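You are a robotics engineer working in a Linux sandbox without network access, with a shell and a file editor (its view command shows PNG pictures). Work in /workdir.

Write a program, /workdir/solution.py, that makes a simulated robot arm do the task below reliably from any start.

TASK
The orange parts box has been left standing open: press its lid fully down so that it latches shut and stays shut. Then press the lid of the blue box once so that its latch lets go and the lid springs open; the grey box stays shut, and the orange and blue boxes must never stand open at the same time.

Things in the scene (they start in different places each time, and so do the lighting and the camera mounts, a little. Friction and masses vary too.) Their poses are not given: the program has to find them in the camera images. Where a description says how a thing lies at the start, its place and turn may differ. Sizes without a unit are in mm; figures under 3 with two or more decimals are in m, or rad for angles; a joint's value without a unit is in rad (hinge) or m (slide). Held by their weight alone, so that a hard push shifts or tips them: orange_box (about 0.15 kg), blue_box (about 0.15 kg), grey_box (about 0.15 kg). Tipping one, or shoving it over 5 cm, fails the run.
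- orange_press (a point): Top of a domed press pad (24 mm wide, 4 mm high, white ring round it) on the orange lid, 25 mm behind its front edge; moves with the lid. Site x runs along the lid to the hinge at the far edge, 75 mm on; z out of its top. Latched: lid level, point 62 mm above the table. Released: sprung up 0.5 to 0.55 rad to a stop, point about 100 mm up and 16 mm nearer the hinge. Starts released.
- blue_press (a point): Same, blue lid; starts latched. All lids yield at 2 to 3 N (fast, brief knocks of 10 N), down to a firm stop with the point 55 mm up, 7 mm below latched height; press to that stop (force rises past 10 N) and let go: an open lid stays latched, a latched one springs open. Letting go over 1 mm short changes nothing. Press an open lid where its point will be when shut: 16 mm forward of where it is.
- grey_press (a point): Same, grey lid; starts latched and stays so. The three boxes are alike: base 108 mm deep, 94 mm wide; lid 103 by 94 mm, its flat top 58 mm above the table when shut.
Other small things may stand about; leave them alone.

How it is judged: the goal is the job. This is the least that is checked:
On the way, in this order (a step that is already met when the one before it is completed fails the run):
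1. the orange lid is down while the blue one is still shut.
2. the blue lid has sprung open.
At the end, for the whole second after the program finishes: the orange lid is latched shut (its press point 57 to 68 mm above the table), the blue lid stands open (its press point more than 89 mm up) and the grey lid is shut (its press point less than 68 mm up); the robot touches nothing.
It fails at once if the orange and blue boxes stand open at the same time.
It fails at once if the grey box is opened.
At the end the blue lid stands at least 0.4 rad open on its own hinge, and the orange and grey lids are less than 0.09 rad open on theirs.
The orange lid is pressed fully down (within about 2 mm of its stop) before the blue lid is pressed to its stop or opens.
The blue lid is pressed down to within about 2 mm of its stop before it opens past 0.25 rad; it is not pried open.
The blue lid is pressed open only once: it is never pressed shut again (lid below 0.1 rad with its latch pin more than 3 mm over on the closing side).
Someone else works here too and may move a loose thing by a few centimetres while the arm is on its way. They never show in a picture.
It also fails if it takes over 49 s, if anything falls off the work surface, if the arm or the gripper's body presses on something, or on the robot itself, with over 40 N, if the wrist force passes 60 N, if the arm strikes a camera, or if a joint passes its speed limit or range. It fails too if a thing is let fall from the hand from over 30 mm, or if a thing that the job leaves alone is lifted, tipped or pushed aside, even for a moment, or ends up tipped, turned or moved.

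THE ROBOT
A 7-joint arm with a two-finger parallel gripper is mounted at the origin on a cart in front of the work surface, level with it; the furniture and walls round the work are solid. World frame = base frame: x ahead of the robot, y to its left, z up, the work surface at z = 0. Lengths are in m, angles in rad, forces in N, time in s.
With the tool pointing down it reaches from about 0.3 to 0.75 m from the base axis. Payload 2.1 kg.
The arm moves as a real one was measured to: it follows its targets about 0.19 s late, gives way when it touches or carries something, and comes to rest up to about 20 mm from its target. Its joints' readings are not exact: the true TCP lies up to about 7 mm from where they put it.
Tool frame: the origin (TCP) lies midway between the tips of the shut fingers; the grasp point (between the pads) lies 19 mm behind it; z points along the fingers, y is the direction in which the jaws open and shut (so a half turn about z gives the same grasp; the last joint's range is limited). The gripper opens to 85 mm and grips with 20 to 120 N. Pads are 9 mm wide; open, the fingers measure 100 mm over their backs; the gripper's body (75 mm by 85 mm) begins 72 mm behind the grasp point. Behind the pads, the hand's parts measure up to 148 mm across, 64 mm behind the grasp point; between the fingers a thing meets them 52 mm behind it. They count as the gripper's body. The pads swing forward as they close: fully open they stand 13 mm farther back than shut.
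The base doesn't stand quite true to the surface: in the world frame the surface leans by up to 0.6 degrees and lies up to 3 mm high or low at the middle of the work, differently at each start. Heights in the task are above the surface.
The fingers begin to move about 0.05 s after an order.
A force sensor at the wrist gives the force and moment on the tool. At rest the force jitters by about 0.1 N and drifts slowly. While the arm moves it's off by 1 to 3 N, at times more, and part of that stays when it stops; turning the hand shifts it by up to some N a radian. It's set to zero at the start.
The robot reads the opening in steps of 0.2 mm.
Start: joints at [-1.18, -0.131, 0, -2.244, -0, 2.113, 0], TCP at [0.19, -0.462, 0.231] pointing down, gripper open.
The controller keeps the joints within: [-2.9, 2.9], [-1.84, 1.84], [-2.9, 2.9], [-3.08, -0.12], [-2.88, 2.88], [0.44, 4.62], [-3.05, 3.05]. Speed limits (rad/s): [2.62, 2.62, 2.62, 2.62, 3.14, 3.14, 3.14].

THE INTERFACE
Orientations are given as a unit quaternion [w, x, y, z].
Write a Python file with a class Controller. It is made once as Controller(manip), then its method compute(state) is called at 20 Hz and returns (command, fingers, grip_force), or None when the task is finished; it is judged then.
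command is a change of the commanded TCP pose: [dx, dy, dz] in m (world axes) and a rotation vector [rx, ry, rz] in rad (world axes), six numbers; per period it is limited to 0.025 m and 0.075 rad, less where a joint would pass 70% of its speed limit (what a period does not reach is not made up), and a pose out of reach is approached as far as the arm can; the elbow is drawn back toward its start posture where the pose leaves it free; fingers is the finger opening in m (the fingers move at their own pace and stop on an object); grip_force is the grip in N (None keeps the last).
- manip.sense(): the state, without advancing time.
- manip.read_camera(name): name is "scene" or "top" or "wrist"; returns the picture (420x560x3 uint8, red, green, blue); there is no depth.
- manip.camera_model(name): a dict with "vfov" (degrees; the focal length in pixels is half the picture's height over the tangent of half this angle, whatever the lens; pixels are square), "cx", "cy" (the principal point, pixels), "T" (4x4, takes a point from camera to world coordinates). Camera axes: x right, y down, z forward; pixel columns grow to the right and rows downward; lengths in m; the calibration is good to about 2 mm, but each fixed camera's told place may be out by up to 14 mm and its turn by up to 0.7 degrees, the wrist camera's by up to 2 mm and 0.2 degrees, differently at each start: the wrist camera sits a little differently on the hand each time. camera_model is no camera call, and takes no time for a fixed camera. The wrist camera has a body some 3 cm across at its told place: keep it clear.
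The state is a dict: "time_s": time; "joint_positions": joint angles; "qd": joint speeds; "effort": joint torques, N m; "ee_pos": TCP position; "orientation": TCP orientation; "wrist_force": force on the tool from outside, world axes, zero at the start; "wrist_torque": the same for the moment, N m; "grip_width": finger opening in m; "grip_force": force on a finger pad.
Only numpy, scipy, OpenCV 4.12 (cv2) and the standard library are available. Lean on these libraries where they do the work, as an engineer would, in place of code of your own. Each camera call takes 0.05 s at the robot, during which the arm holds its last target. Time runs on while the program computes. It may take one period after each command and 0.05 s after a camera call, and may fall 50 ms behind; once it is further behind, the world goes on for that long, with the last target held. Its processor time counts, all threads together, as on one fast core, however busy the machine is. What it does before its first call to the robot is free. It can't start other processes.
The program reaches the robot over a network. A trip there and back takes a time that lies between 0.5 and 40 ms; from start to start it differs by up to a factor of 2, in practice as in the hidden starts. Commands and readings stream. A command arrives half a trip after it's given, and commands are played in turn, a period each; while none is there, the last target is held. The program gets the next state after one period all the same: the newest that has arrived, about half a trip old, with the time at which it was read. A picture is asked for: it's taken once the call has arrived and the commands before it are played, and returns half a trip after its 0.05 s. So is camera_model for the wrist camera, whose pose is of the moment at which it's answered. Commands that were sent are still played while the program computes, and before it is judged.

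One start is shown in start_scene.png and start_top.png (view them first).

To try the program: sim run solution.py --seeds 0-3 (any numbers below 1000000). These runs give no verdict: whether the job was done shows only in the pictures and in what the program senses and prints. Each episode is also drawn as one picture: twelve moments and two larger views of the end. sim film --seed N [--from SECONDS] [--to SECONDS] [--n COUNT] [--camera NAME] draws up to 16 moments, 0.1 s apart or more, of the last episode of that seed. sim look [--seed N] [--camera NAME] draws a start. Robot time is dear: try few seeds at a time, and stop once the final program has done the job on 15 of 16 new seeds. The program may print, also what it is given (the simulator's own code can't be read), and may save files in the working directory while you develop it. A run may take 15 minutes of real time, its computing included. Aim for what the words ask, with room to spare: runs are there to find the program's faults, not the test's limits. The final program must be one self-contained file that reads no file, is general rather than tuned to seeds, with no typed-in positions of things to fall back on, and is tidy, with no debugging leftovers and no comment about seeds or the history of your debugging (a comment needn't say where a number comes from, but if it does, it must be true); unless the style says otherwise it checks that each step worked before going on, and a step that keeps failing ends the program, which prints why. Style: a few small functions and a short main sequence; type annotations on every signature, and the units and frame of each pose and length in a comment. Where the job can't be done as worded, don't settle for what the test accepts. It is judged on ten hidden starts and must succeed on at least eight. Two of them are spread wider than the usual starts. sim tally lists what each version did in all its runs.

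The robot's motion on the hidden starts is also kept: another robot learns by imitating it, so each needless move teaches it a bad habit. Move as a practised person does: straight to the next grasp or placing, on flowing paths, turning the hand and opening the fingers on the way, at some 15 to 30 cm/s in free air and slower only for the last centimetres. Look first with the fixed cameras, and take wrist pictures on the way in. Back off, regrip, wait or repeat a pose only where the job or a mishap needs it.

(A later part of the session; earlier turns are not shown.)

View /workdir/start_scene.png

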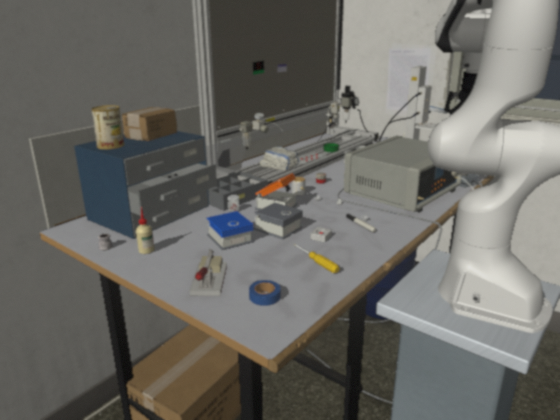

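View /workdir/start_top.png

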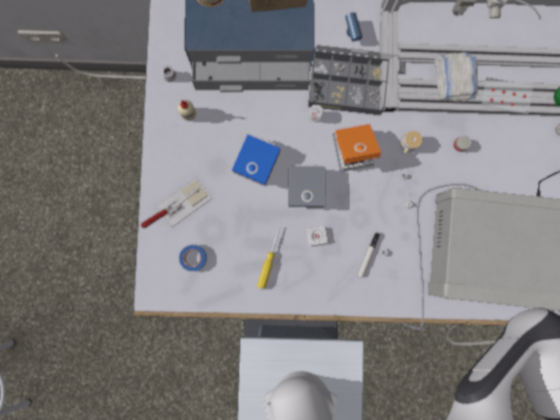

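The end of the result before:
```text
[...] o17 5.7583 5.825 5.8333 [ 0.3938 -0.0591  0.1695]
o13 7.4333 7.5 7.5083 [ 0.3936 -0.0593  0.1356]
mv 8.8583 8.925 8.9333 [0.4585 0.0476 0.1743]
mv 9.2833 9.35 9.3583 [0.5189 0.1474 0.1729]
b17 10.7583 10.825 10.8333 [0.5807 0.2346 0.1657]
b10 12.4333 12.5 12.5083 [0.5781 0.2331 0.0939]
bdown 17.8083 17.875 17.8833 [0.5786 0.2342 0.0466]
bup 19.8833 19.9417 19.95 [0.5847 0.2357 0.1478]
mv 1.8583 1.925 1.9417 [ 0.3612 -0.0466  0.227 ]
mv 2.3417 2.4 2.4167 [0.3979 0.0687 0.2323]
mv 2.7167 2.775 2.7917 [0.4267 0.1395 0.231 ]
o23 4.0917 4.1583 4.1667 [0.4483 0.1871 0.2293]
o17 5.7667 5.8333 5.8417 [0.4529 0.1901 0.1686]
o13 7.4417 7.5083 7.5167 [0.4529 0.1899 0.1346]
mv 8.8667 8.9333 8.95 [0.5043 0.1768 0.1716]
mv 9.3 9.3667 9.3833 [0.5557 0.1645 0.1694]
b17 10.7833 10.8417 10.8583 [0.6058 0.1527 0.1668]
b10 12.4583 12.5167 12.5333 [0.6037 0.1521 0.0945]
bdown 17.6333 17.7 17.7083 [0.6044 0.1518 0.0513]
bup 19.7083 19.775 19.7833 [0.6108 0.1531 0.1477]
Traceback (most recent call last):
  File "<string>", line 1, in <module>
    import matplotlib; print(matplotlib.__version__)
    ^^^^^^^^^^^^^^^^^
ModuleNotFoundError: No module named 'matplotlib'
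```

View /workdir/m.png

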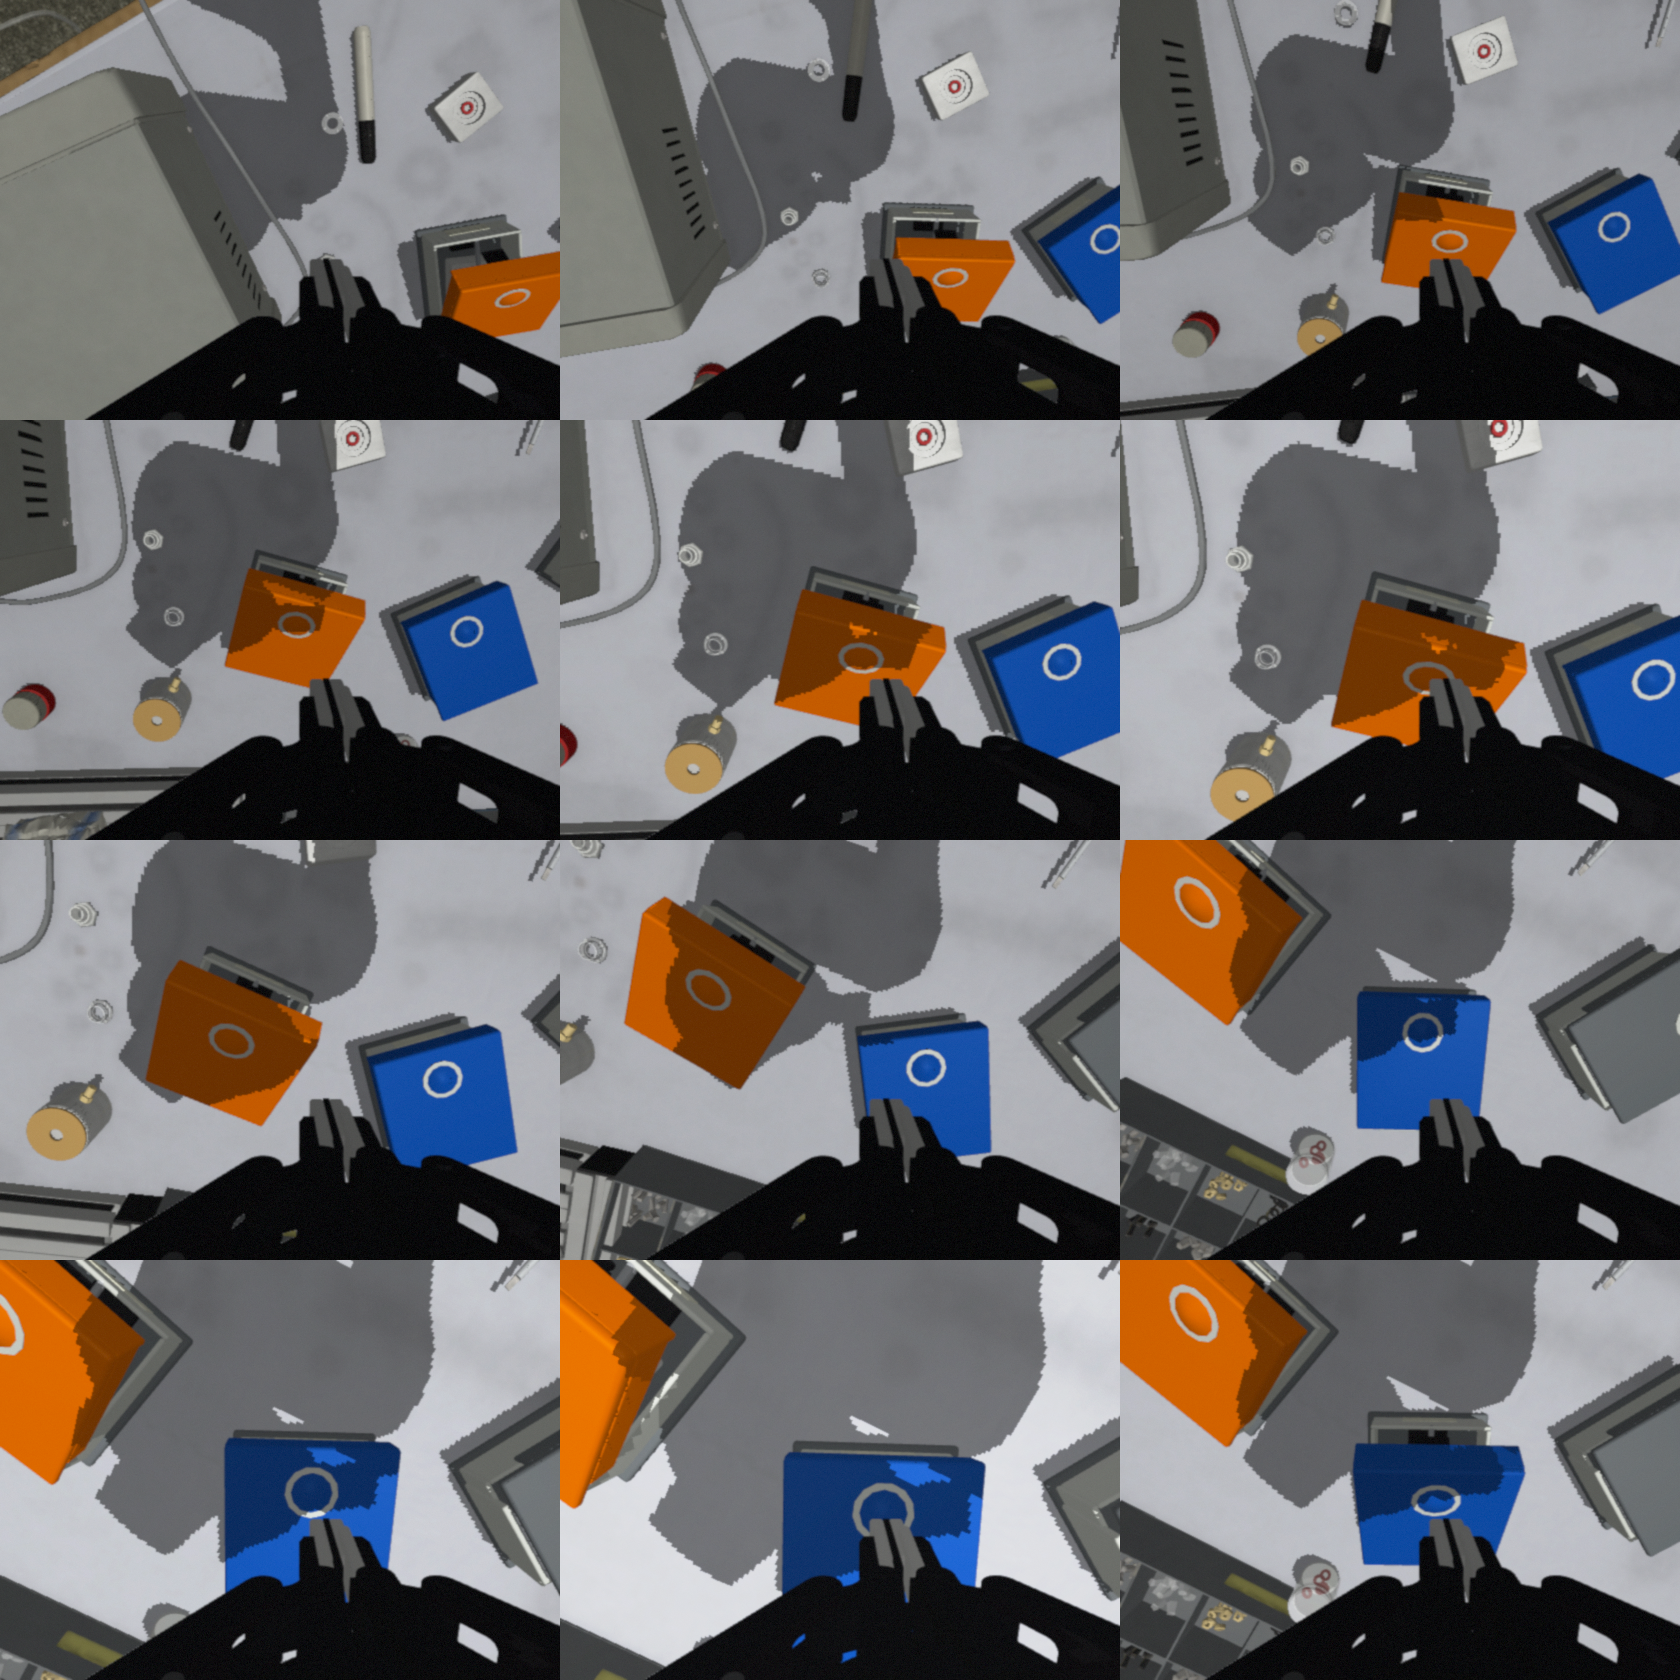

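```bash
cd /workdir; cat > a3.py <<'E'
import pickle,glob,cv2,numpy as np
from scipy.spatial.transform import Rotation as R
np.set_printoptions(suppress=True,linewidth=200,precision=1)
D=[pickle.load(open(f,'rb')) for f in sorted(glob.glob('dump/e_*'))]
L=np.array(D[1]['log'])
for i,r in enumerate(L):
    if i%4==0 or 15.8<r[0]<18.6 and i%2==0:
        e=(R.from_quat(r[11:15],scalar_first=True)*(R.from_euler('z',r[10])*R.from_euler('x',np.pi)).inv()).as_rotvec()
        print('%.2f'%r[0],r[1:4]*1e3,(r[4:7]-r[1:4])*1e3,'z %.1f'%(r[6]*1e3),r[7:10],np.degrees(e))
for d in D:
  for p in d['pics']:
    for k in 'ab':
        st=p[k];Rm=R.from_quat(st['orientation'],scalar_first=True).as_matrix();T=p['m']['T']
        print(p['tag'],(Rm.T@(T[:3,3]-st['ee_pos']))*1e3,R.from_matrix(Rm.T@T[:3,:3]).as_rotvec()*1e3,end=' | ')
    print()
E
python3 a3.py
```

```text
0.00 [ 190.6 -461.7  229.2] [-0.2 -0.4 -0. ] z 229.2 [0. 0. 0.] [ 0.2  0.1 -0.1]
0.26 [ 195.  -453.1  229.2] [-4.7 -9.  -0. ] z 229.2 [-0.1  0.1 -0.3] [ 0.2  0.1 -1.3]
0.46 [ 204.7 -434.3  229.3] [-12.3 -25.9  -1.1] z 228.2 [-0.7 -0.5  0.1] [ 0.3  0.2 -3.6]
0.66 [ 218.7 -407.2  229.3] [-15.9 -40.5  -4.7] z 224.6 [ 0.1 -0.5 -0.6] [ 0.7  0.5 -5.3]
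0.86 [ 236.1 -373.6  229.4] [-18.2 -50.4  -5.3] z 224.1 [-0.5 -0.3 -0.6] [ 0.7  0.9 -6.4]
1.06 [ 255.9 -335.1  229.5] [-19.9 -56.7  -3.9] z 225.5 [-0.7 -0.6  0.5] [ 0.6  1.  -7.3]
1.26 [ 277.4 -293.5  229.5] [-20.3 -60.   -3.2] z 226.4 [ 0.2  0.7 -0.2] [ 0.4  0.9 -7.9]
1.46 [ 299.5 -250.6  229.6] [-19.6 -61.   -3. ] z 226.6 [ 1.   1.3 -0.7] [ 0.1  0.7 -8.2]
1.66 [ 321.4 -208.2  229.7] [-18.3 -59.9  -2.9] z 226.8 [ 0.1  1.5 -0.6] [-0.2  0.5 -8.1]
1.86 [ 342.1 -167.9  229.8] [-17.2 -55.9  -2.7] z 227.1 [0.5 1.2 1.9] [-0.4  0.3 -7.8]
2.13 [ 360.9 -131.6  229.9] [-13.8 -45.3  -2. ] z 227.8 [-0.5  1.4 -0.1] [-0.6  0.1 -6.4]
2.33 [ 376.7 -101.   229.9] [-15.3 -44.4  -2.8] z 227.1 [0.7 0.7 0.4] [-0.5  0.1 -6.2]
2.61 [388.6 -77.9 230. ] [-14.1 -28.9  -4.1] z 225.9 [0.5 1.3 0.6] [-0.7  0.2 -3.8]
2.88 [395.8 -64.  230. ] [-12.3 -16.8  -2.3] z 227.7 [0.5 2.2 0.2] [-0.8 -0.  -1.7]
3.08 [397.5 -60.7 230. ] [-9.2 -9.2 -1.7] z 228.3 [ 0.6  1.2 -0.3] [-0.7 -0.1 -0.5]
3.28 [397.5 -60.7 230. ] [-5.9 -1.5 -2.3] z 227.7 [ 0.9  1.8 -0.2] [-0.5  0.   0.6]
3.48 [397.5 -60.7 230. ] [-5.3  0.5 -2.5] z 227.5 [0.8 1.4 0.1] [0.  0.  0.8]
3.68 [397.5 -60.7 230. ] [-5.2  0.9 -2.3] z 227.7 [ 0.8  1.3 -0.1] [ 0.4 -0.1  0.8]
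3.88 [397.5 -60.7 230. ] [-5.3  1.1 -2.2] z 227.8 [ 0.8  1.3 -0.1] [ 0.4 -0.   0.8]
4.08 [397.5 -60.7 228.8] [-5.5  1.3 -1. ] z 227.9 [0.6 1.3 0.1] [ 0.5 -0.   0.9]
4.36 [397.5 -60.7 207.4] [-5.7  1.6 20.1] z 227.5 [0.7 1.4 0.4] [0.5 0.1 0.9]
4.56 [397.5 -60.7 179.4] [-3.9  1.5 39.4] z 218.8 [1.  1.4 1.5] [0.5 0.2 0.8]
4.76 [397.5 -60.7 170. ] [-2.6  1.  21.1] z 191.1 [ 1.   0.8 -0.2] [0.6 0.3 0.8]
4.96 [397.5 -60.7 170. ] [-4.1  1.5  0.7] z 170.7 [ 0.1  0.9 -0.9] [0.8 1.  0.8]
5.16 [397.5 -60.7 170. ] [-3.9  1.5 -1.1] z 168.9 [0.6 1.2 0.1] [0.9 1.1 0.8]
5.36 [397.5 -60.7 170. ] [-3.8  1.7 -0.9] z 169.1 [0.6 1.5 0.2] [0.9 1.1 0.8]
5.56 [397.5 -60.7 170. ] [-3.8  1.7 -0.7] z 169.3 [0.8 1.3 0.2] [0.9 1.1 0.8]
5.76 [397.5 -60.7 169.3] [-3.7  1.6  0.1] z 169.5 [0.5 1.4 0. ] [0.9 1.1 0.8]
6.03 [397.5 -60.7 156.8] [-3.5  1.6 12.8] z 169.7 [0.5 1.1 0.3] [0.8 1.  0.8]
6.23 [397.5 -60.7 140.5] [-2.4  1.1 24.6] z 165.1 [0.5 1.8 0.6] [0.7 0.6 0.8]
6.43 [397.5 -60.7 135. ] [-3.1  1.1 14.1] z 149.1 [1.  1.8 0.2] [0.7 0.5 0.8]
6.63 [397.5 -60.7 135. ] [-3.9  1.3  2.1] z 137.1 [ 0.9  1.2 -0.2] [0.8 0.9 0.8]
6.83 [397.5 -60.7 135. ] [-3.9  1.3  0.4] z 135.4 [ 0.6  1.2 -0. ] [0.8 1.  0.8]
7.03 [397.5 -60.7 135. ] [-3.9  1.4  0.5] z 135.5 [0.8 1.4 0. ] [0.8 1.  0.8]
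7.23 [397.5 -60.7 135. ] [-3.9  1.4  0.5] z 135.5 [0.7 1.2 0.1] [0.8 1.  0.8]
7.43 [397.5 -60.7 135.7] [-3.9  1.3 -0.1] z 135.6 [0.8 1.4 0.3] [0.8 1.  0.8]
7.71 [397.5 -60.7 148.2] [ -3.9   1.4 -12.5] z 135.6 [0.7 1.4 0.1] [0.8 1.  0.8]
7.91 [397.5 -60.7 164.5] [ -2.    1.2 -26.5] z 138.1 [ 0.4  1.1 -0.3] [0.8 0.7 0.9]
8.11 [398.1 -59.7 170. ] [  1.8  -0.4 -19.2] z 150.8 [0.7 1.4 0. ] [ 0.6 -0.1  0.9]
8.31 [411.  -38.7 170. ] [ -9.7 -20.9  -7. ] z 163.0 [0.1 1.1 0.7] [ 0.5 -0.6  1.9]
8.51 [437.    3.5 170. ] [-30.2 -51.1  -3.1] z 166.9 [ 0.1 -0.  -0.1] [ 0.4 -1.   3. ]
8.71 [470.8  58.3 170. ] [-45.4 -70.4   1.5] z 171.5 [ 0.1  0.2 -0.3] [-0.3 -1.4  3.9]
8.98 [507.1 117.3 170. ] [-39.  -52.1   4.4] z 174.4 [1.  2.1 0.4] [-0.1 -1.9  3.4]
9.18 [540.9 172.1 170. ] [-47.6 -64.8   1.4] z 171.4 [ 0.3  0.5 -0. ] [ 0.4 -1.5  4.1]
9.46 [566.8 214.3 170. ] [-33.1 -40.1   2.8] z 172.8 [ 0.7  3.1 -0.3] [ 0.6 -1.3  3.1]
9.66 [579.8 235.3 170. ] [-26.1 -29.3  -0.3] z 169.7 [ 0.6  0.3 -0.2] [ 0.8 -0.9  2.5]
9.86 [580.4 236.3 170. ] [-10.3  -3.3  -1.2] z 168.8 [1.2 1.7 0.4] [ 1.  -0.7  1.4]
10.06 [580.4 236.3 170. ] [-3.4  2.8 -4.1] z 165.9 [1.  1.3 0.1] [ 1.  -0.5  1.2]
10.26 [580.4 236.3 170. ] [-1.1 -0.1 -4.1] z 165.9 [0.9 0.9 0.1] [ 0.8 -0.5  0.9]
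10.46 [580.4 236.3 170. ] [-0.4 -0.7 -3.9] z 166.1 [0.6 1.1 0.1] [ 0.5 -0.7  0.9]
10.66 [580.4 236.3 170. ] [-0.1 -1.  -4.2] z 165.8 [0.5 1.1 0.2] [ 0.3 -0.7  1. ]
10.93 [580.4 236.3 159.1] [ 0.5 -1.9  6.5] z 165.6 [0.6 0.9 0.1] [ 0.  -0.8  0.9]
11.13 [580.4 236.3 126.3] [-0.1 -2.7 36.2] z 162.6 [0.6 1.1 1. ] [-0.2 -0.6  0.9]
11.33 [580.4 236.3 101.4] [-2.3 -3.5 38.9] z 140.3 [0.6 1.9 0.8] [-0.5  0.4  0.9]
11.53 [580.4 236.3 100. ] [-2.6 -2.8  6.5] z 106.5 [ 0.6  0.2 -1. ] [-0.4  0.9  0.9]
11.73 [580.4 236.3 100. ] [-2.8 -3.2 -5.7] z 94.3 [ 0.6  0.8 -0.8] [-0.6  1.1  0.9]
11.93 [580.4 236.3 100. ] [-2.3 -3.2 -5.7] z 94.3 [0.7 0.8 0.1] [-0.7  1.   0.9]
12.13 [580.4 236.3 100. ] [-2.3 -3.2 -5.8] z 94.2 [ 0.5  0.8 -0. ] [-0.8  1.   0.9]
12.33 [580.4 236.3 100. ] [-2.3 -3.2 -6. ] z 94.0 [0.7 0.7 0.1] [-0.8  1.   0.7]
12.61 [580.4 236.3  97. ] [-2.3 -3.2 -3.2] z 93.8 [0.6 1.  0.2] [-0.8  1.   0.6]
12.81 [580.4 236.3  93. ] [-2.  -3.1  0.8] z 93.8 [0.6 1.1 0.2] [-0.8  0.9  0.5]
13.01 [580.4 236.3  89. ] [-1.6 -3.1  4.8] z 93.8 [0.5 0.7 0.3] [-0.9  0.8  0.4]
13.21 [580.4 236.3  85. ] [-1.4 -3.   6.9] z 91.9 [0.6 1.  0.7] [-0.8  0.8  0.4]
13.41 [580.4 236.3  81. ] [-1.6 -3.   6.5] z 87.5 [ 0.6  0.7 -0.1] [-0.9  0.8  0.3]
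13.61 [580.4 236.3  77. ] [-1.5 -2.9  6. ] z 83.0 [ 0.8  0.7 -0. ] [-0.9  0.8  0.3]
13.81 [580.4 236.3  73. ] [-1.5 -2.8  6.1] z 79.1 [ 0.9  0.7 -0.2] [-0.9  0.8  0.2]
14.01 [580.4 236.3  69. ] [-1.5 -2.8  6.1] z 75.1 [ 0.8  0.8 -0. ] [-0.9  0.8  0.2]
14.21 [580.4 236.3  65. ] [-1.6 -2.7  6.1] z 71.1 [0.7 0.9 0.4] [-0.9  0.8  0.1]
14.41 [580.4 236.3  61. ] [-1.5 -2.7  6.1] z 67.1 [0.5 1.1 0. ] [-0.9  0.8  0.1]
14.61 [580.4 236.3  57. ] [-1.6 -2.6  6.1] z 63.1 [0.7 1.1 0.2] [-0.8  0.8  0. ]
14.81 [580.4 236.3  53. ] [-1.6 -2.5  6.1] z 59.1 [ 0.8  0.8 -0.1] [-0.8  0.8 -0. ]
15.01 [580.4 236.3  49. ] [-1.7 -2.5  7.2] z 56.2 [0.2 0.5 1.6] [-0.8  0.8 -0. ]
15.21 [580.4 236.3  45. ] [-1.8 -2.4  8.8] z 53.8 [0.  0.5 1.4] [-0.8  0.8 -0.1]
15.41 [580.4 236.3  41. ] [-1.9 -2.4  9.1] z 50.1 [0.3 0.6 2. ] [-0.8  0.8 -0.1]
15.61 [580.4 236.3  37. ] [-1.8 -2.3 11.2] z 48.2 [-1.1  0.3  6.2] [-0.8  0.7 -0.1]
15.81 [580.4 236.3  33. ] [-1.8 -2.3 15.1] z 48.1 [-1.3  0.3  6.9] [-0.8  0.7 -0.2]
15.91 [580.4 236.3  31. ] [-1.8 -2.2 17. ] z 48.0 [-1.8  0.2  8.1] [-0.8  0.7 -0.2]
16.01 [580.4 236.3  29. ] [-1.8 -2.3 18.8] z 47.8 [-2.1 -0.3  9.3] [-0.8  0.7 -0.2]
16.11 [580.4 236.3  27. ] [-1.8 -2.2 20.7] z 47.7 [-2.6 -0.6 10.5] [-0.8  0.7 -0.2]
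16.21 [580.4 236.3  25. ] [-1.8 -2.2 22.6] z 47.6 [-2.8 -0.6 11.5] [-0.8  0.6 -0.2]
16.31 [580.4 236.3  23. ] [-1.8 -2.2 24.5] z 47.5 [-3.1 -0.5 12.8] [-0.8  0.6 -0.2]
16.41 [580.4 236.3  21. ] [-1.8 -2.2 26.3] z 47.3 [-3.5 -0.7 14.1] [-0.8  0.6 -0.2]
16.51 [580.4 236.3  19. ] [-1.8 -2.1 28.2] z 47.2 [-3.8 -1.  15. ] [-0.8  0.6 -0.2]
16.61 [580.4 236.3  17. ] [-1.8 -2.1 30.1] z 47.1 [-4.1 -1.  16.1] [-0.8  0.6 -0.3]
16.71 [580.4 236.3  15. ] [-1.8 -2.2 31.9] z 46.9 [-4.3 -1.  17.2] [-0.8  0.5 -0.3]
16.81 [580.4 236.3  14. ] [-1.8 -2.1 32.8] z 46.8 [-4.7 -1.  18.4] [-0.7  0.5 -0.3]
16.91 [580.4 236.3  14. ] [-1.8 -2.1 32.7] z 46.7 [-5.  -1.4 19.4] [-0.7  0.5 -0.3]
17.01 [580.4 236.3  14. ] [-1.8 -2.1 32.6] z 46.6 [-5.1 -1.4 19.7] [-0.7  0.5 -0.3]
17.11 [580.4 236.3  14. ] [-1.8 -2.2 32.7] z 46.7 [-5.2 -1.5 19.8] [-0.7  0.5 -0.3]
17.21 [580.4 236.3  14. ] [-1.8 -2.1 32.6] z 46.6 [-5.2 -1.2 19.8] [-0.7  0.5 -0.3]
17.31 [580.4 236.3  14. ] [-1.8 -2.1 32.6] z 46.6 [-5.  -1.3 19.7] [-0.7  0.5 -0.3]
17.41 [580.4 236.3  14. ] [-1.8 -2.1 32.6] z 46.6 [-5.2 -1.3 19.6] [-0.7  0.5 -0.3]
17.51 [580.4 236.3  14. ] [-1.8 -2.1 32.7] z 46.7 [-5.1 -1.3 19.6] [-0.7  0.5 -0.3]
17.61 [580.4 236.3  14. ] [-1.8 -2.1 32.6] z 46.6 [-5.3 -1.3 19.9] [-0.7  0.5 -0.4]
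17.71 [580.4 236.3  14. ] [-1.8 -2.1 32.7] z 46.7 [-5.2 -1.4 19.8] [-0.7  0.5 -0.4]
17.81 [580.4 236.3  15. ] [-1.8 -2.1 31.7] z 46.7 [-5.1 -1.4 20. ] [-0.7  0.5 -0.4]
17.98 [580.4 236.3  22.3] [-1.8 -2.1 24.4] z 46.7 [-5.  -1.3 19.5] [-0.7  0.5 -0.4]
18.08 [580.4 236.3  35.2] [-1.8 -2.1 11.4] z 46.6 [-4.8 -1.4 19.6] [-0.7  0.5 -0.4]
18.18 [580.4 236.3  52.3] [-1.6 -2.  -5.2] z 47.1 [-3.7 -0.9 14.7] [-0.7  0.5 -0.4]
18.28 [580.4 236.3  71.8] [ -1.2  -1.7 -23.6] z 48.2 [-1.5  0.1  6.4] [-0.7  0.4 -0.4]
18.38 [580.4 236.3  92.2] [ -0.6  -1.4 -42.5] z 49.7 [-0.1  0.9  0.7] [-0.6  0.2 -0.4]
18.48 [580.4 236.3 111.7] [  1.5  -0.5 -56.2] z 55.4 [-0.4  0.8 -0.2] [-0.5 -0.2 -0.4]
18.58 [580.4 236.3 128.7] [  3.6  -0.  -59.8] z 68.9 [ 0.3  0.9 -1. ] [-0.4 -0.4 -0.4]
18.68 [580.4 236.3 141.7] [  5.4  -0.  -53.1] z 88.6 [ 0.9  0.2 -0.1] [-0.4 -0.5 -0.5]
18.88 [580.4 236.3 150. ] [  6.   -0.  -20.8] z 129.2 [0.6 0.7 1.6] [-0.4 -0.9 -0.5]
19.08 [580.4 236.3 150. ] [ 4.7 -0.2 -2.4] z 147.6 [0.6 0.7 0.8] [-0.3 -1.1 -0.5]
19.28 [580.4 236.3 150. ] [ 4.3 -0.4 -2.2] z 147.8 [ 0.6  0.9 -0.2] [-0.4 -1.  -0.5]
19.48 [580.4 236.3 150. ] [ 4.3 -0.6 -2.2] z 147.8 [ 0.8  0.7 -0.2] [-0.4 -1.  -0.5]
19.68 [580.4 236.3 150. ] [ 4.3 -0.6 -2.2] z 147.8 [ 0.6  0.8 -0.2] [-0.4 -1.  -0.5]
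mv [ -74.    19.6 -170.9] [ -209.1   208.  -1560.9] | mv [ -74.9   21.2 -170.8] [ -209.2   207.  -1555.9] | 
mv [ -74.    19.6 -170.9] [ -209.1   208.  -1560.9] | mv [ -74.    19.6 -170.9] [ -209.1   208.  -1560.9] | 
mv [ -73.2   19.2 -170.8] [ -209.1   208.6 -1563.5] | mv [ -74.1   19.7 -170.9] [ -209.1   208.  -1560.8] | 
o23 [ -74.    19.6 -170.9] [ -209.1   208.  -1560.9] | o23 [ -74.    19.6 -170.9] [ -209.    208.1 -1560.9] | 
o17 [ -74.    19.6 -170.8] [ -209.    208.  -1560.9] | o17 [ -74.    19.6 -170.9] [ -209.    208.  -1560.9] | 
o13 [ -74.    19.6 -170.8] [ -209.    208.  -1560.9] | o13 [ -74.    19.6 -170.8] [ -209.    208.  -1560.9] | 
mv [ -73.5   18.7 -170.8] [ -208.7   208.6 -1564.5] | mv [ -74.    19.6 -170.8] [ -209.    208.  -1560.9] | 
mv [ -73.4   18.9 -171. ] [ -208.9   208.7 -1564.2] | mv [ -74.    19.7 -170.9] [ -209.1   208.  -1560.8] | 
b17 [ -74.    19.6 -170.9] [ -209.1   208.  -1560.9] | b17 [ -74.    19.6 -170.8] [ -209.    208.1 -1560.9] | 
b10 [ -74.    19.6 -170.9] [ -209.1   208.  -1560.9] | b10 [ -74.    19.6 -170.9] [ -209.1   208.  -1560.9] | 
bdown [ -74.    19.6 -170.9] [ -209.1   208.  -1560.9] | bdown [ -74.    19.6 -170.8] [ -209.    208.  -1560.9] | 
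bup [ -74.    19.6 -170.8] [ -209.    208.  -1560.9] | bup [ -74.    19.7 -170.8] [ -209.    208.  -1560.9] | 
mv [ -74.    19.6 -170.9] [ -209.1   208.1 -1560.9] | mv [ -73.9   21.3 -170.8] [ -209.2   207.3 -1556.5] | 
mv [ -74.    18.3 -170.8] [ -208.8   208.5 -1564.7] | mv [ -74.    19.7 -170.9] [ -209.1   208.  -1560.9] | 
mv [ -74.    19.6 -170.9] [ -209.1   208.  -1561. ] | mv [ -74.1   20.4 -170.8] [ -209.1   207.6 -1558.6] | 
o23 [ -74.1   19.6 -170.9] [ -209.1   208.  -1560.9] | o23 [ -74.    19.6 -170.9] [ -209.    208.1 -1560.9] | 
o17 [ -74.    19.6 -170.9] [ -209.1   208.1 -1560.9] | o17 [ -74.    19.6 -170.9] [ -209.1   208.  -1561. ] | 
o13 [ -74.    19.6 -170.9] [ -209.1   208.  -1560.9] | o13 [ -74.    19.6 -170.9] [ -209.1   208.  -1560.9] | 
mv [ -74.    19.6 -170.9] [ -209.    208.1 -1560.9] | mv [ -74.7   22.5 -170.9] [ -209.4   207.8 -1563. ] | 
mv [ -73.6   17.  -170.9] [ -209.1   207.8 -1559.2] | mv [ -74.1   19.6 -170.9] [ -209.1   207.9 -1561. ] | 
b17 [ -74.    19.7 -170.9] [ -209.1   208.  -1560.9] | b17 [ -74.    19.6 -170.9] [ -208.9   208.  -1560.9] | 
b10 [ -74.    19.6 -170.9] [ -209.1   208.  -1560.8] | b10 [ -74.    19.6 -170.9] [ -209.1   208.  -1560.9] | 
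bdown [ -74.    19.7 -170.8] [ -209.1   208.  -1560.9] | bdown [ -74.    19.7 -170.8] [ -209.1   208.  -1560.8] | 
bup [ -74.    19.6 -170.8] [ -209.    208.  -1560.8] | bup [ -74.1   19.6 -170.9] [ -209.1   208.  -1561. ] | 
mv [ -76.4   14.9 -170.9] [ -209.9   208.7 -1567.5] | mv [ -74.    19.7 -170.9] [ -209.    208.  -1560.8] | 
mv [ -74.8   15.1 -171. ] [ -207.6   209.3 -1565.9] | mv [ -74.    19.7 -170.9] [ -209.1   208.1 -1560.9] | 
mv [ -74.    17.  -170.9] [ -208.8   208.4 -1564.3] | mv [ -74.    19.6 -170.9] [ -209.1   208.  -1560.9] | 
o23 [ -74.    19.7 -170.9] [ -209.1   208.1 -1560.9] | o23 [ -74.    19.7 -170.8] [ -209.1   208.  -1560.9] | 
o17 [ -74.    19.7 -170.9] [ -209.1   208.1 -1560.8] | o17 [ -74.    19.7 -170.9] [ -209.1   208.  -1560.9] | 
o13 [ -74.    19.6 -170.9] [ -209.1   208.  -1560.9] | o13 [ -74.    19.6 -170.9] [ -209.1   208.  -1560.9] | 
mv [ -71.6   19.5 -170.8] [ -208.9   208.3 -1563.1] | mv [ -74.    19.6 -170.9] [ -209.1   208.2 -1560.9] | 
mv [ -71.7   19.8 -170.9] [ -209.    208.2 -1562.8] | mv [ -74.1   19.6 -170.9] [ -209.1   208.  -1561. ] | 
b17 [ -74.    19.7 -170.9] [ -209.1   208.  -1560.9] | b17 [ -74.    19.7 -170.9] [ -209.1   208.1 -1560.9] | 
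b10 [ -74.    19.7 -170.9] [ -209.1   208.  -1560.9] | b10 [ -74.    19.6 -170.9] [ -209.1   208.1 -1560.9] | 
bdown [ -74.    19.7 -170.8] [ -209.1   208.  -1560.9] | bdown [ -74.    19.7 -170.9] [ -209.1   208.  -1560.8] | 
bup [ -74.    19.6 -170.9] [ -209.    208.  -1560.9] | bup [ -74.    19.6 -170.9] [ -209.1   208.1 -1560.9] |
```

```bash
cd /workdir; cat > a4.py <<'E'
import pickle,glob,cv2,numpy as np,time
from scipy.spatial.transform import Rotation as R
from scipy.optimize import least_squares
np.set_printoptions(suppress=True,linewidth=200,precision=3)
D=[pickle.load(open(f,'rb')) for f in sorted(glob.glob('dump/e_*'))]
HUE={'o':(3,22),'b':(100,122)}
def outline(img,c):
    hsv=cv2.cvtColor(img,cv2.COLOR_RGB2HSV)
    k=cv2.inRange(hsv,(HUE[c][0],130,45),(HUE[c][1],255,255))
    cs,_=cv2.findContours(k,cv2.RETR_EXTERNAL,cv2.CHAIN_APPROX_NONE)
    ct=max(cs,key=cv2.contourArea); hull=cv2.convexHull(ct)
    dark=cv2.dilate((hsv[...,2]<25).astype('u1'),np.ones((9,9)))
    p=ct[::max(1,len(ct)//150),0]
    ok=(dark[p[:,1],p[:,0]]==0)&(p.min(1)>1)&(p[:,0]<558)&(p[:,1]<418)&np.array([cv2.pointPolygonTest(hull,(float(a),float(b)),True)<2 for a,b in p])
    return p[ok].astype(float)
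def corners(x,g):
    sk=g[0]
    P=np.array([[a,b,c] for a in(-.1,.003) for b in(-.047,.047) for c in(.008,.008-sk)])
    P=R.from_euler('y',x[4]).apply(P)+[.075,0,-.012]
    return R.from_euler('z',x[3]).apply(P)+x[:3]
def proj(m,P):
    f=210/np.tan(np.radians(m['vfov'])/2);T=m['T'];c=(P-T[:3,3])@T[:3,:3]
    return c[:,:2]/c[:,2:]*f+[m['cx'],m['cy']]
def res(x,g,m,p):
    u=proj(m,corners(x,g));h=u[cv2.convexHull(u.astype('f4'),returnPoints=False)[:,0]]
    e=np.roll(h,-1,0)-h;n=np.c_[e[:,1],-e[:,0]]/np.linalg.norm(e,axis=1)[:,None]
    return (p@n.T-(n*h).sum(1)).max(1)+g[1]
init=[([.565,-.145,.062,-.3],[.598,.007,.062,.49]),([.397,-.06,.062,-.3],[.58,.236,.062,-.44]),([.457,.19,.062,-.3],[.607,.149,.062,-.25])]
out=[]
for sk in (.014,.017,.020):
  print('SK',sk);tot=0
  for d,ini in zip(D,init):
    for pc in d['pics']:
      for c in 'ob':
        if (pc['tag'][0]!=c and pc['tag']!='mv') or (c=='b' and pc['t0']<8) : continue
        m=dict(pc['m']);p=outline(pc['img'],c)
        x0=np.r_[ini[c=='b'],.52 if c=='o' or pc['tag']=='bup' else 0]
        if len(p)<20: continue
        t=time.time();r=least_squares(res,x0,args=((sk,.3),m,p),loss='soft_l1',x_scale=[.01,.01,.01,.1,.1]);t=time.time()-t
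        tot+=r.cost if pc['tag']!='mv' else 0
        if sk==.017:
            print(c,pc['tag'],r.x[:3]*1e3,r.x[3:],'%.2f'%np.sqrt(np.mean(r.fun**2)),len(p),'%.0fms'%(t*1e3))
            im=pc['img'][:,:,::-1].copy();u=proj(m,corners(r.x,(sk,)))
            cv2.polylines(im,[cv2.convexHull(u.round().astype('i4'))],True,(0,255,0))
            for a in p.astype(int): im[a[1],a[0]]=(255,0,255)
            out.append(im)
  print(tot)
cv2.imwrite('m.png',np.vstack([np.hstack(out[i:i+3]) for i in range(2,14,3)]))
E
python3 a4.py
```

View /workdir/m.png

```text
SK 0.014
400.61527009519773
SK 0.017
o mv [ 560.102 -127.175   52.791] [-0.236  0.521] 0.45 88 8ms
o mv [ 561.763 -135.304   56.686] [-0.251  0.528] 0.68 95 7ms
o mv [ 560.875 -143.292   60.892] [-0.249  0.515] 0.56 128 7ms
o o23 [ 555.958 -148.827   60.583] [-0.271  0.514] 0.46 166 7ms
o o17 [ 556.119 -146.459   61.975] [-0.268  0.516] 0.54 119 7ms
o o13 [ 556.252 -145.12    62.797] [-0.268  0.516] 0.73 84 7ms
o mv [ 560.223 -137.957   63.255] [-0.239  0.516] 0.53 147 7ms
b mv [588.531  12.561  56.821] [0.465 0.006] 0.40 127 7ms
o mv [ 562.728 -139.449   66.205] [-0.239  0.519] 0.66 147 6ms
b mv [591.768  10.436  58.669] [0.465 0.008] 0.33 120 7ms
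b b17 [592.809   1.388  60.349] [ 0.439 -0.02 ] 0.44 146 9ms
b b10 [592.701   4.058  59.574] [0.444 0.006] 0.40 87 8ms
b bdown [592.86    5.588  59.91 ] [ 0.447 -0.107] 0.39 89 9ms
b bup [594.525   1.502  61.66 ] [0.46 0.52] 0.58 128 7ms
o mv [404.426 -65.194  48.49 ] [-0.34   0.501] 0.71 161 8ms
o mv [404.411 -70.403  54.474] [-0.353  0.529] 1.52 176 8ms
o mv [406.193 -79.736  59.165] [-0.353  0.508] 0.68 154 9ms
o o23 [405.495 -86.498  59.678] [-0.364  0.513] 0.58 169 8ms
o o17 [406.798 -84.416  60.069] [-0.362  0.506] 0.61 105 8ms
o o13 [407.511 -83.299  60.465] [-0.355  0.5  ] 0.56 69 9ms
o mv [417.5   -68.585  62.924] [-0.367  0.514] 1.11 129 9ms
b mv [649.455 272.765 -34.177] [-0.346  0.109] 1.15 71 16ms
o mv [413.387 -54.545  88.68 ] [-0.363  0.502] 0.81 97 8ms
b mv [609.307 230.81   49.197] [-0.393 -0.01 ] 1.68 132 8ms
b b17 [596.702 208.861  54.797] [-0.369 -0.005] 0.81 105 9ms
b b10 [594.658 211.551  58.93 ] [-0.363 -0.037] 0.81 81 8ms
b bdown [593.477 212.892  60.366] [-0.361 -0.157] 1.00 82 11ms
b bup [599.44  211.913  63.477] [-0.403  0.449] 0.61 87 10ms
o mv [ 248.628 -147.79  -187.804] [-3.003 -0.042] 5.50 79 18ms
o mv [449.513 196.729  52.691] [-0.183  0.503] 0.79 167 9ms
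o mv [449.493 184.304  58.025] [-0.191  0.511] 0.50 153 8ms
o o23 [448.174 174.051  59.37 ] [-0.197  0.505] 0.50 155 9ms
o o17 [465.195 167.683  61.888] [-0.192  0.489] 0.56 82 8ms
o o13 [465.975 168.681  64.754] [-0.19   0.458] 0.61 87 8ms
o mv [473.638 164.388  60.228] [-0.183  0.508] 0.60 145 9ms
b mv [375.482 285.425 213.534] [-1.482 -1.136] 3.20 79 24ms
o mv [472.789 162.359  59.781] [-0.185  0.522] 0.46 189 8ms
b mv [609.731 135.652  60.575] [-0.139 -0.045] 0.39 79 9ms
b b17 [599.224 136.489  57.644] [-0.149 -0.023] 0.38 144 9ms
b b10 [598.463 138.572  57.779] [-0.148  0.001] 0.38 104 9ms
b bdown [598.603 139.593  57.604] [-0.145 -0.104] 0.38 90 9ms
b bup [599.786 138.133  60.239] [-0.164  0.509] 0.50 129 8ms
277.4035989871118
SK 0.02
190.1776139033716
```

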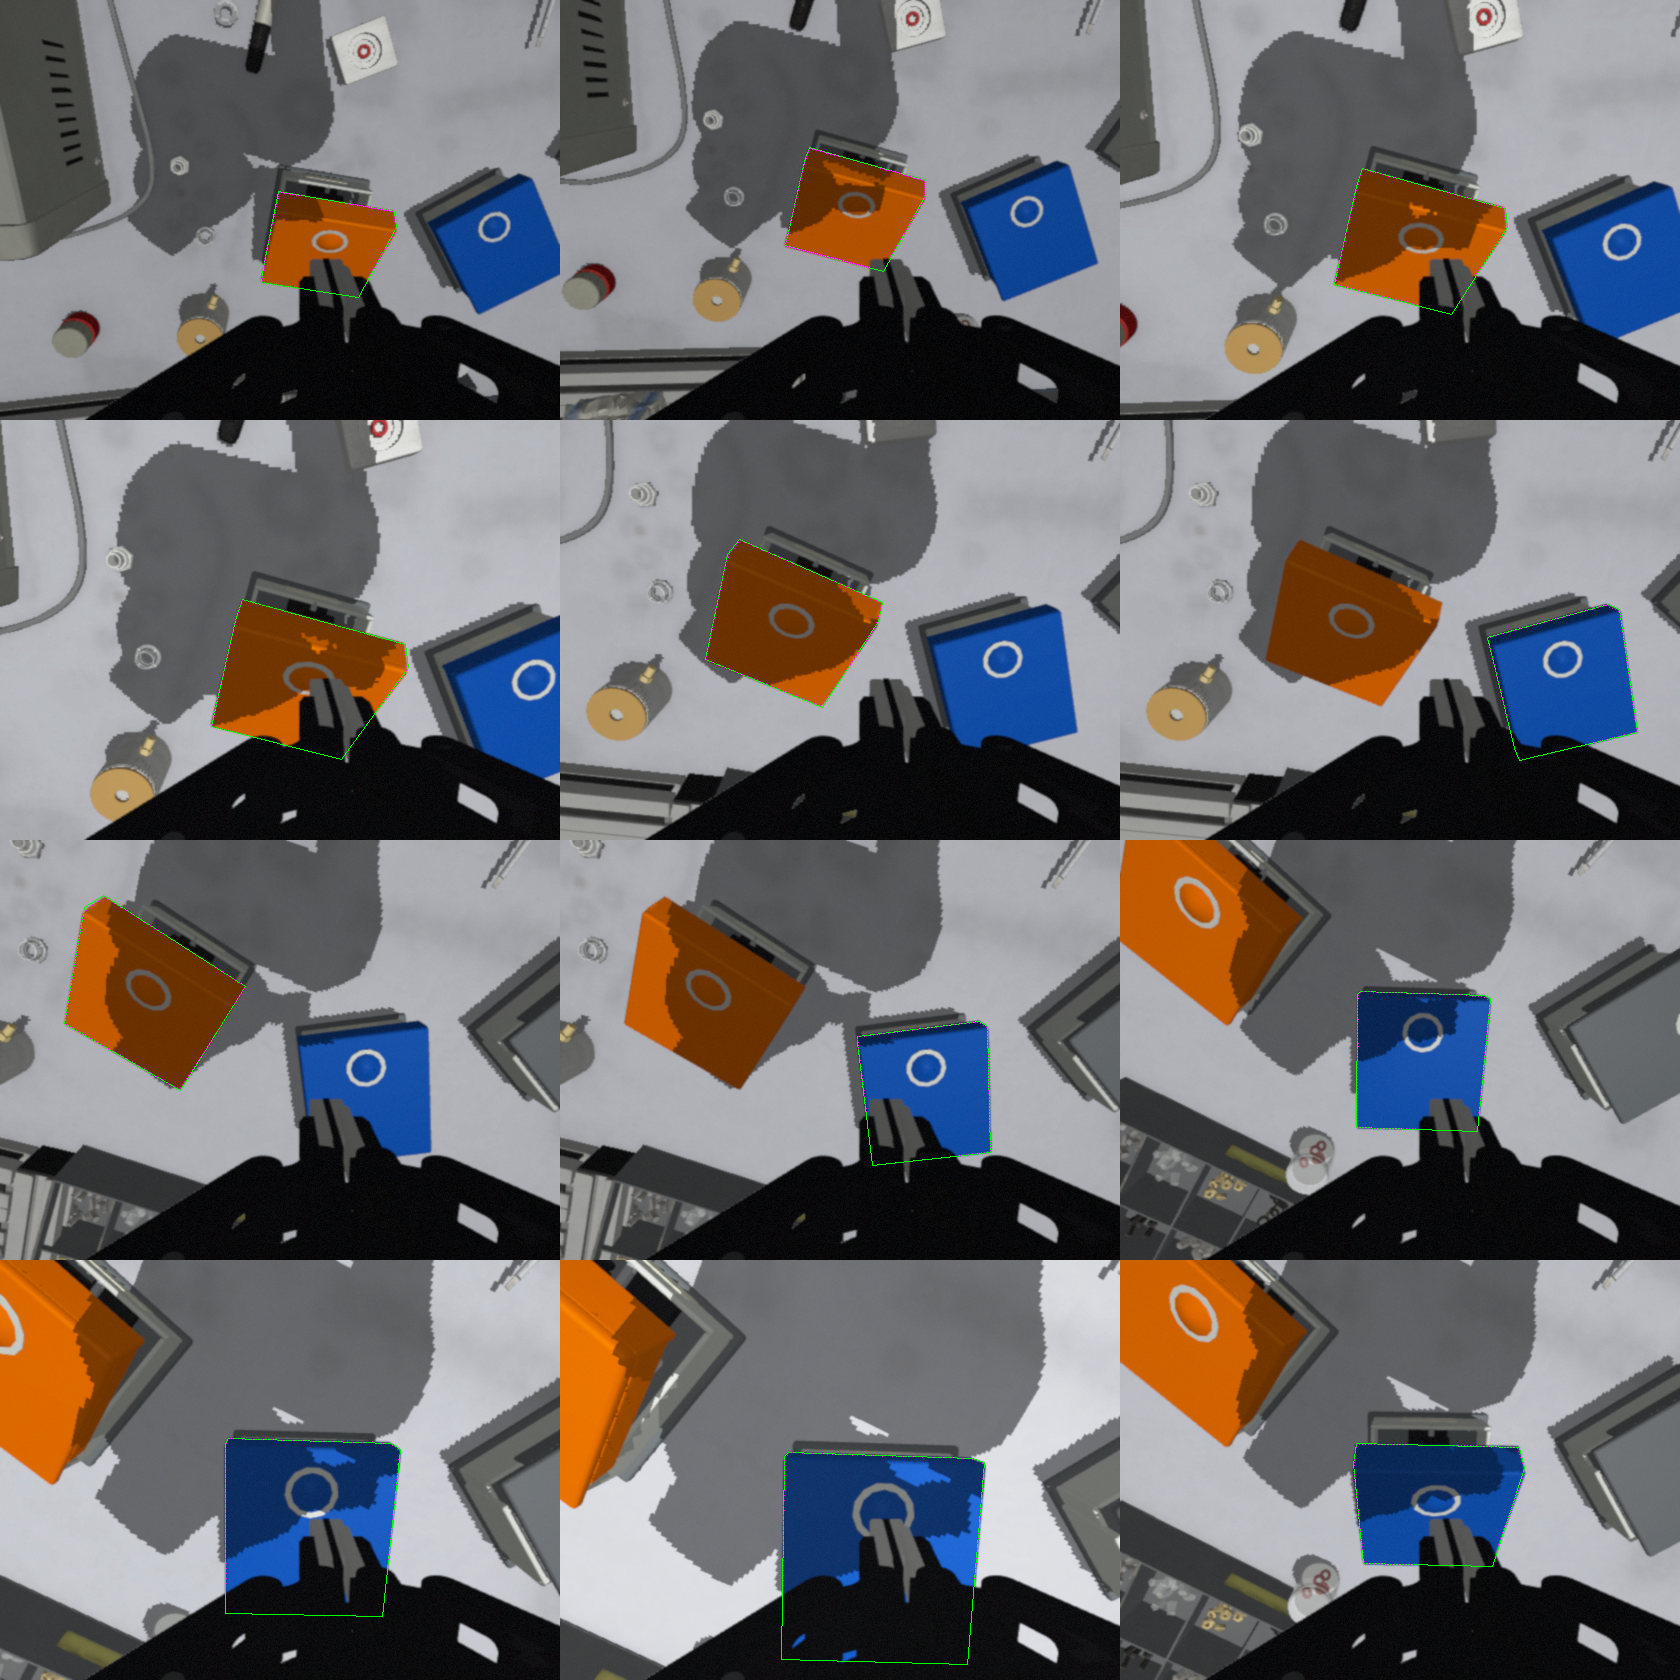

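```bash
cd /workdir; cat > a5.py <<'E'
exec(open('a4.py').read().split('out=[]')[0])
from scipy.spatial.transform import Slerp
def pose(d,pc,dt):
    L=np.array(d['log']); rows=[np.r_[r[0],r[4:7],r[11:15]] for r in L]+[np.r_[p['a']['time_s'],p['a']['ee_pos'],p['a']['orientation']] for p in d['pics']]
    A=np.array(rows);_,i=np.unique(A[:,0],return_index=True);A=A[i]
    t=pc['a']['time_s']-dt
    T=np.eye(4);T[:3,3]=[np.interp(t,A[:,0],A[:,k]) for k in(1,2,3)]
    T[:3,:3]=Slerp(A[:,0],R.from_quat(A[:,4:],scalar_first=True))(t).as_matrix();return T
def und(m,p,k):
    f=210/np.tan(np.radians(m['vfov'])/2);c=np.array([m['cx'],m['cy']]);q=(p-c)/f
    return c+f*q*(1+k*(q**2).sum(1))[:,None]
def run(sk,k,dt,pr=False):
  tot=0;sp=[]
  for j,(d,ini) in enumerate(zip(D,init)):
    s=[p for p in d['pics'] if p['tag']=='o23'][0]; X=np.linalg.inv(pose(d,s,0))@s['m']['T']
    for c in 'ob':
      xs=[]
      for pc in d['pics']:
        if (pc['tag'][0]!=c and pc['tag']!='mv') or (c=='b' and pc['t0']<9) or (c=='o' and (pc['t0']>9 or j==2 and not 2<pc['t0']<5)): continue
        m=dict(pc['m']);m['T']=pose(d,pc,dt)@X;p=und(m,outline(pc['img'],c),k)
        x0=np.r_[ini[c=='b'],.52 if c=='o' or pc['tag']=='bup' else 0]
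        r=least_squares(res,x0,args=((sk,.3),m,p),loss='soft_l1',x_scale=[.01,.01,.01,.1,.1]);tot+=r.cost;xs.append(r.x[:3])
        if pr: print(c,pc['tag'],r.x[:3]*1e3,r.x[3:],'%.2f'%np.sqrt(np.mean(r.fun**2)))
      sp.append(np.std(xs,0))
  print(sk,k,dt,'cost %.0f'%tot,np.mean(sp,0)*1e3)
for sk in(.018,.02,.022,.024,.026):run(sk,0,.05)
for k in(-.1,-.05,.05,.1):run(.022,k,.05)
for dt in(.03,.04,.06,.07,.08,.1):run(.022,0,dt)
run(.022,0,.05,True)
E
python3 a5.py
```

```text
0.018 0 0.05 cost 585 [1.475 1.96  3.351]
0.02 0 0.05 cost 498 [1.52  2.175 3.792]
0.022 0 0.05 cost 500 [1.742 2.405 4.315]
0.024 0 0.05 cost 602 [2.025 2.623 5.134]
0.026 0 0.05 cost 771 [2.428 2.863 6.086]
0.022 -0.1 0.05 cost 591 [ 4.224  3.178 10.482]
0.022 -0.05 0.05 cost 530 [2.809 2.769 7.326]
0.022 0.05 0.05 cost 511 [1.839 2.074 2.043]
0.022 0.1 0.05 cost 564 [2.868 1.801 2.919]
0.022 0 0.03 cost 499 [2.258 3.685 4.236]
0.022 0 0.04 cost 500 [1.974 2.993 4.275]
0.022 0 0.06 cost 501 [1.583 2.034 4.356]
0.022 0 0.07 cost 502 [1.537 2.019 4.397]
0.022 0 0.08 cost 502 [1.626 2.268 4.435]
0.022 0 0.1 cost 503 [2.115 3.401 4.586]
o mv [ 563.31  -137.259   41.391] [-0.263  0.548] 0.36
o mv [ 558.163 -143.503   50.627] [-0.271  0.565] 0.43
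o mv [ 556.391 -148.19    56.99 ] [-0.267  0.559] 0.46
o o23 [ 557.113 -148.963   57.602] [-0.271  0.558] 0.35
o o17 [ 557.573 -146.751   58.915] [-0.267  0.555] 0.40
o o13 [ 557.833 -145.529   59.714] [-0.266  0.553] 0.47
o mv [ 558.793 -147.236   60.313] [-0.266  0.556] 0.46
b mv [592.704   2.726  55.951] [0.447 0.036] 0.33
b b17 [593.541   1.859  58.712] [0.44  0.005] 0.36
b b10 [593.49    4.504  59.829] [0.444 0.004] 0.33
b bdown [593.288   5.784  60.244] [ 0.448 -0.111] 0.32
b bup [596.012   2.206  58.649] [0.46  0.559] 0.49
o mv [407.891 -75.441  40.397] [-0.364  0.526] 0.72
o mv [404.78  -82.022  49.976] [-0.373  0.562] 1.48
o mv [405.704 -85.575  55.546] [-0.366  0.554] 0.57
o o23 [407.085 -87.166  56.272] [-0.365  0.556] 0.53
o o17 [408.076 -84.734  57.755] [-0.363  0.55 ] 0.54
o o13 [408.597 -83.331  59.248] [-0.357  0.546] 0.49
o mv [411.906 -86.316  58.951] [-0.356  0.552] 0.83
b mv [602.542 217.704  42.446] [-0.362  0.021] 1.66
b b17 [597.632 208.712  54.851] [-0.368 -0.004] 0.74
b b10 [596.156 210.969  56.3  ] [-0.365  0.002] 0.65
b bdown [595.207 212.221  57.336] [-0.362 -0.115] 0.75
b bup [600.124 211.602  58.666] [-0.405  0.517] 0.41
o mv [448.534 176.786  44.872] [-0.2    0.529] 0.70
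o mv [446.725 173.227  54.731] [-0.201  0.553] 0.35
o o23 [449.495 173.809  56.466] [-0.198  0.548] 0.38
b mv [602.347 137.491  57.941] [-0.149 -0.011] 0.33
b b17 [600.103 136.357  55.938] [-0.15   0.004] 0.31
b b10 [599.385 138.441  57.851] [-0.148  0.001] 0.33
b bdown [599.073 139.489  58.231] [-0.146 -0.111] 0.33
b bup [601.496 137.828  57.247] [-0.166  0.548] 0.42
0.022 0 0.05 cost 500 [1.742 2.405 4.315]
```

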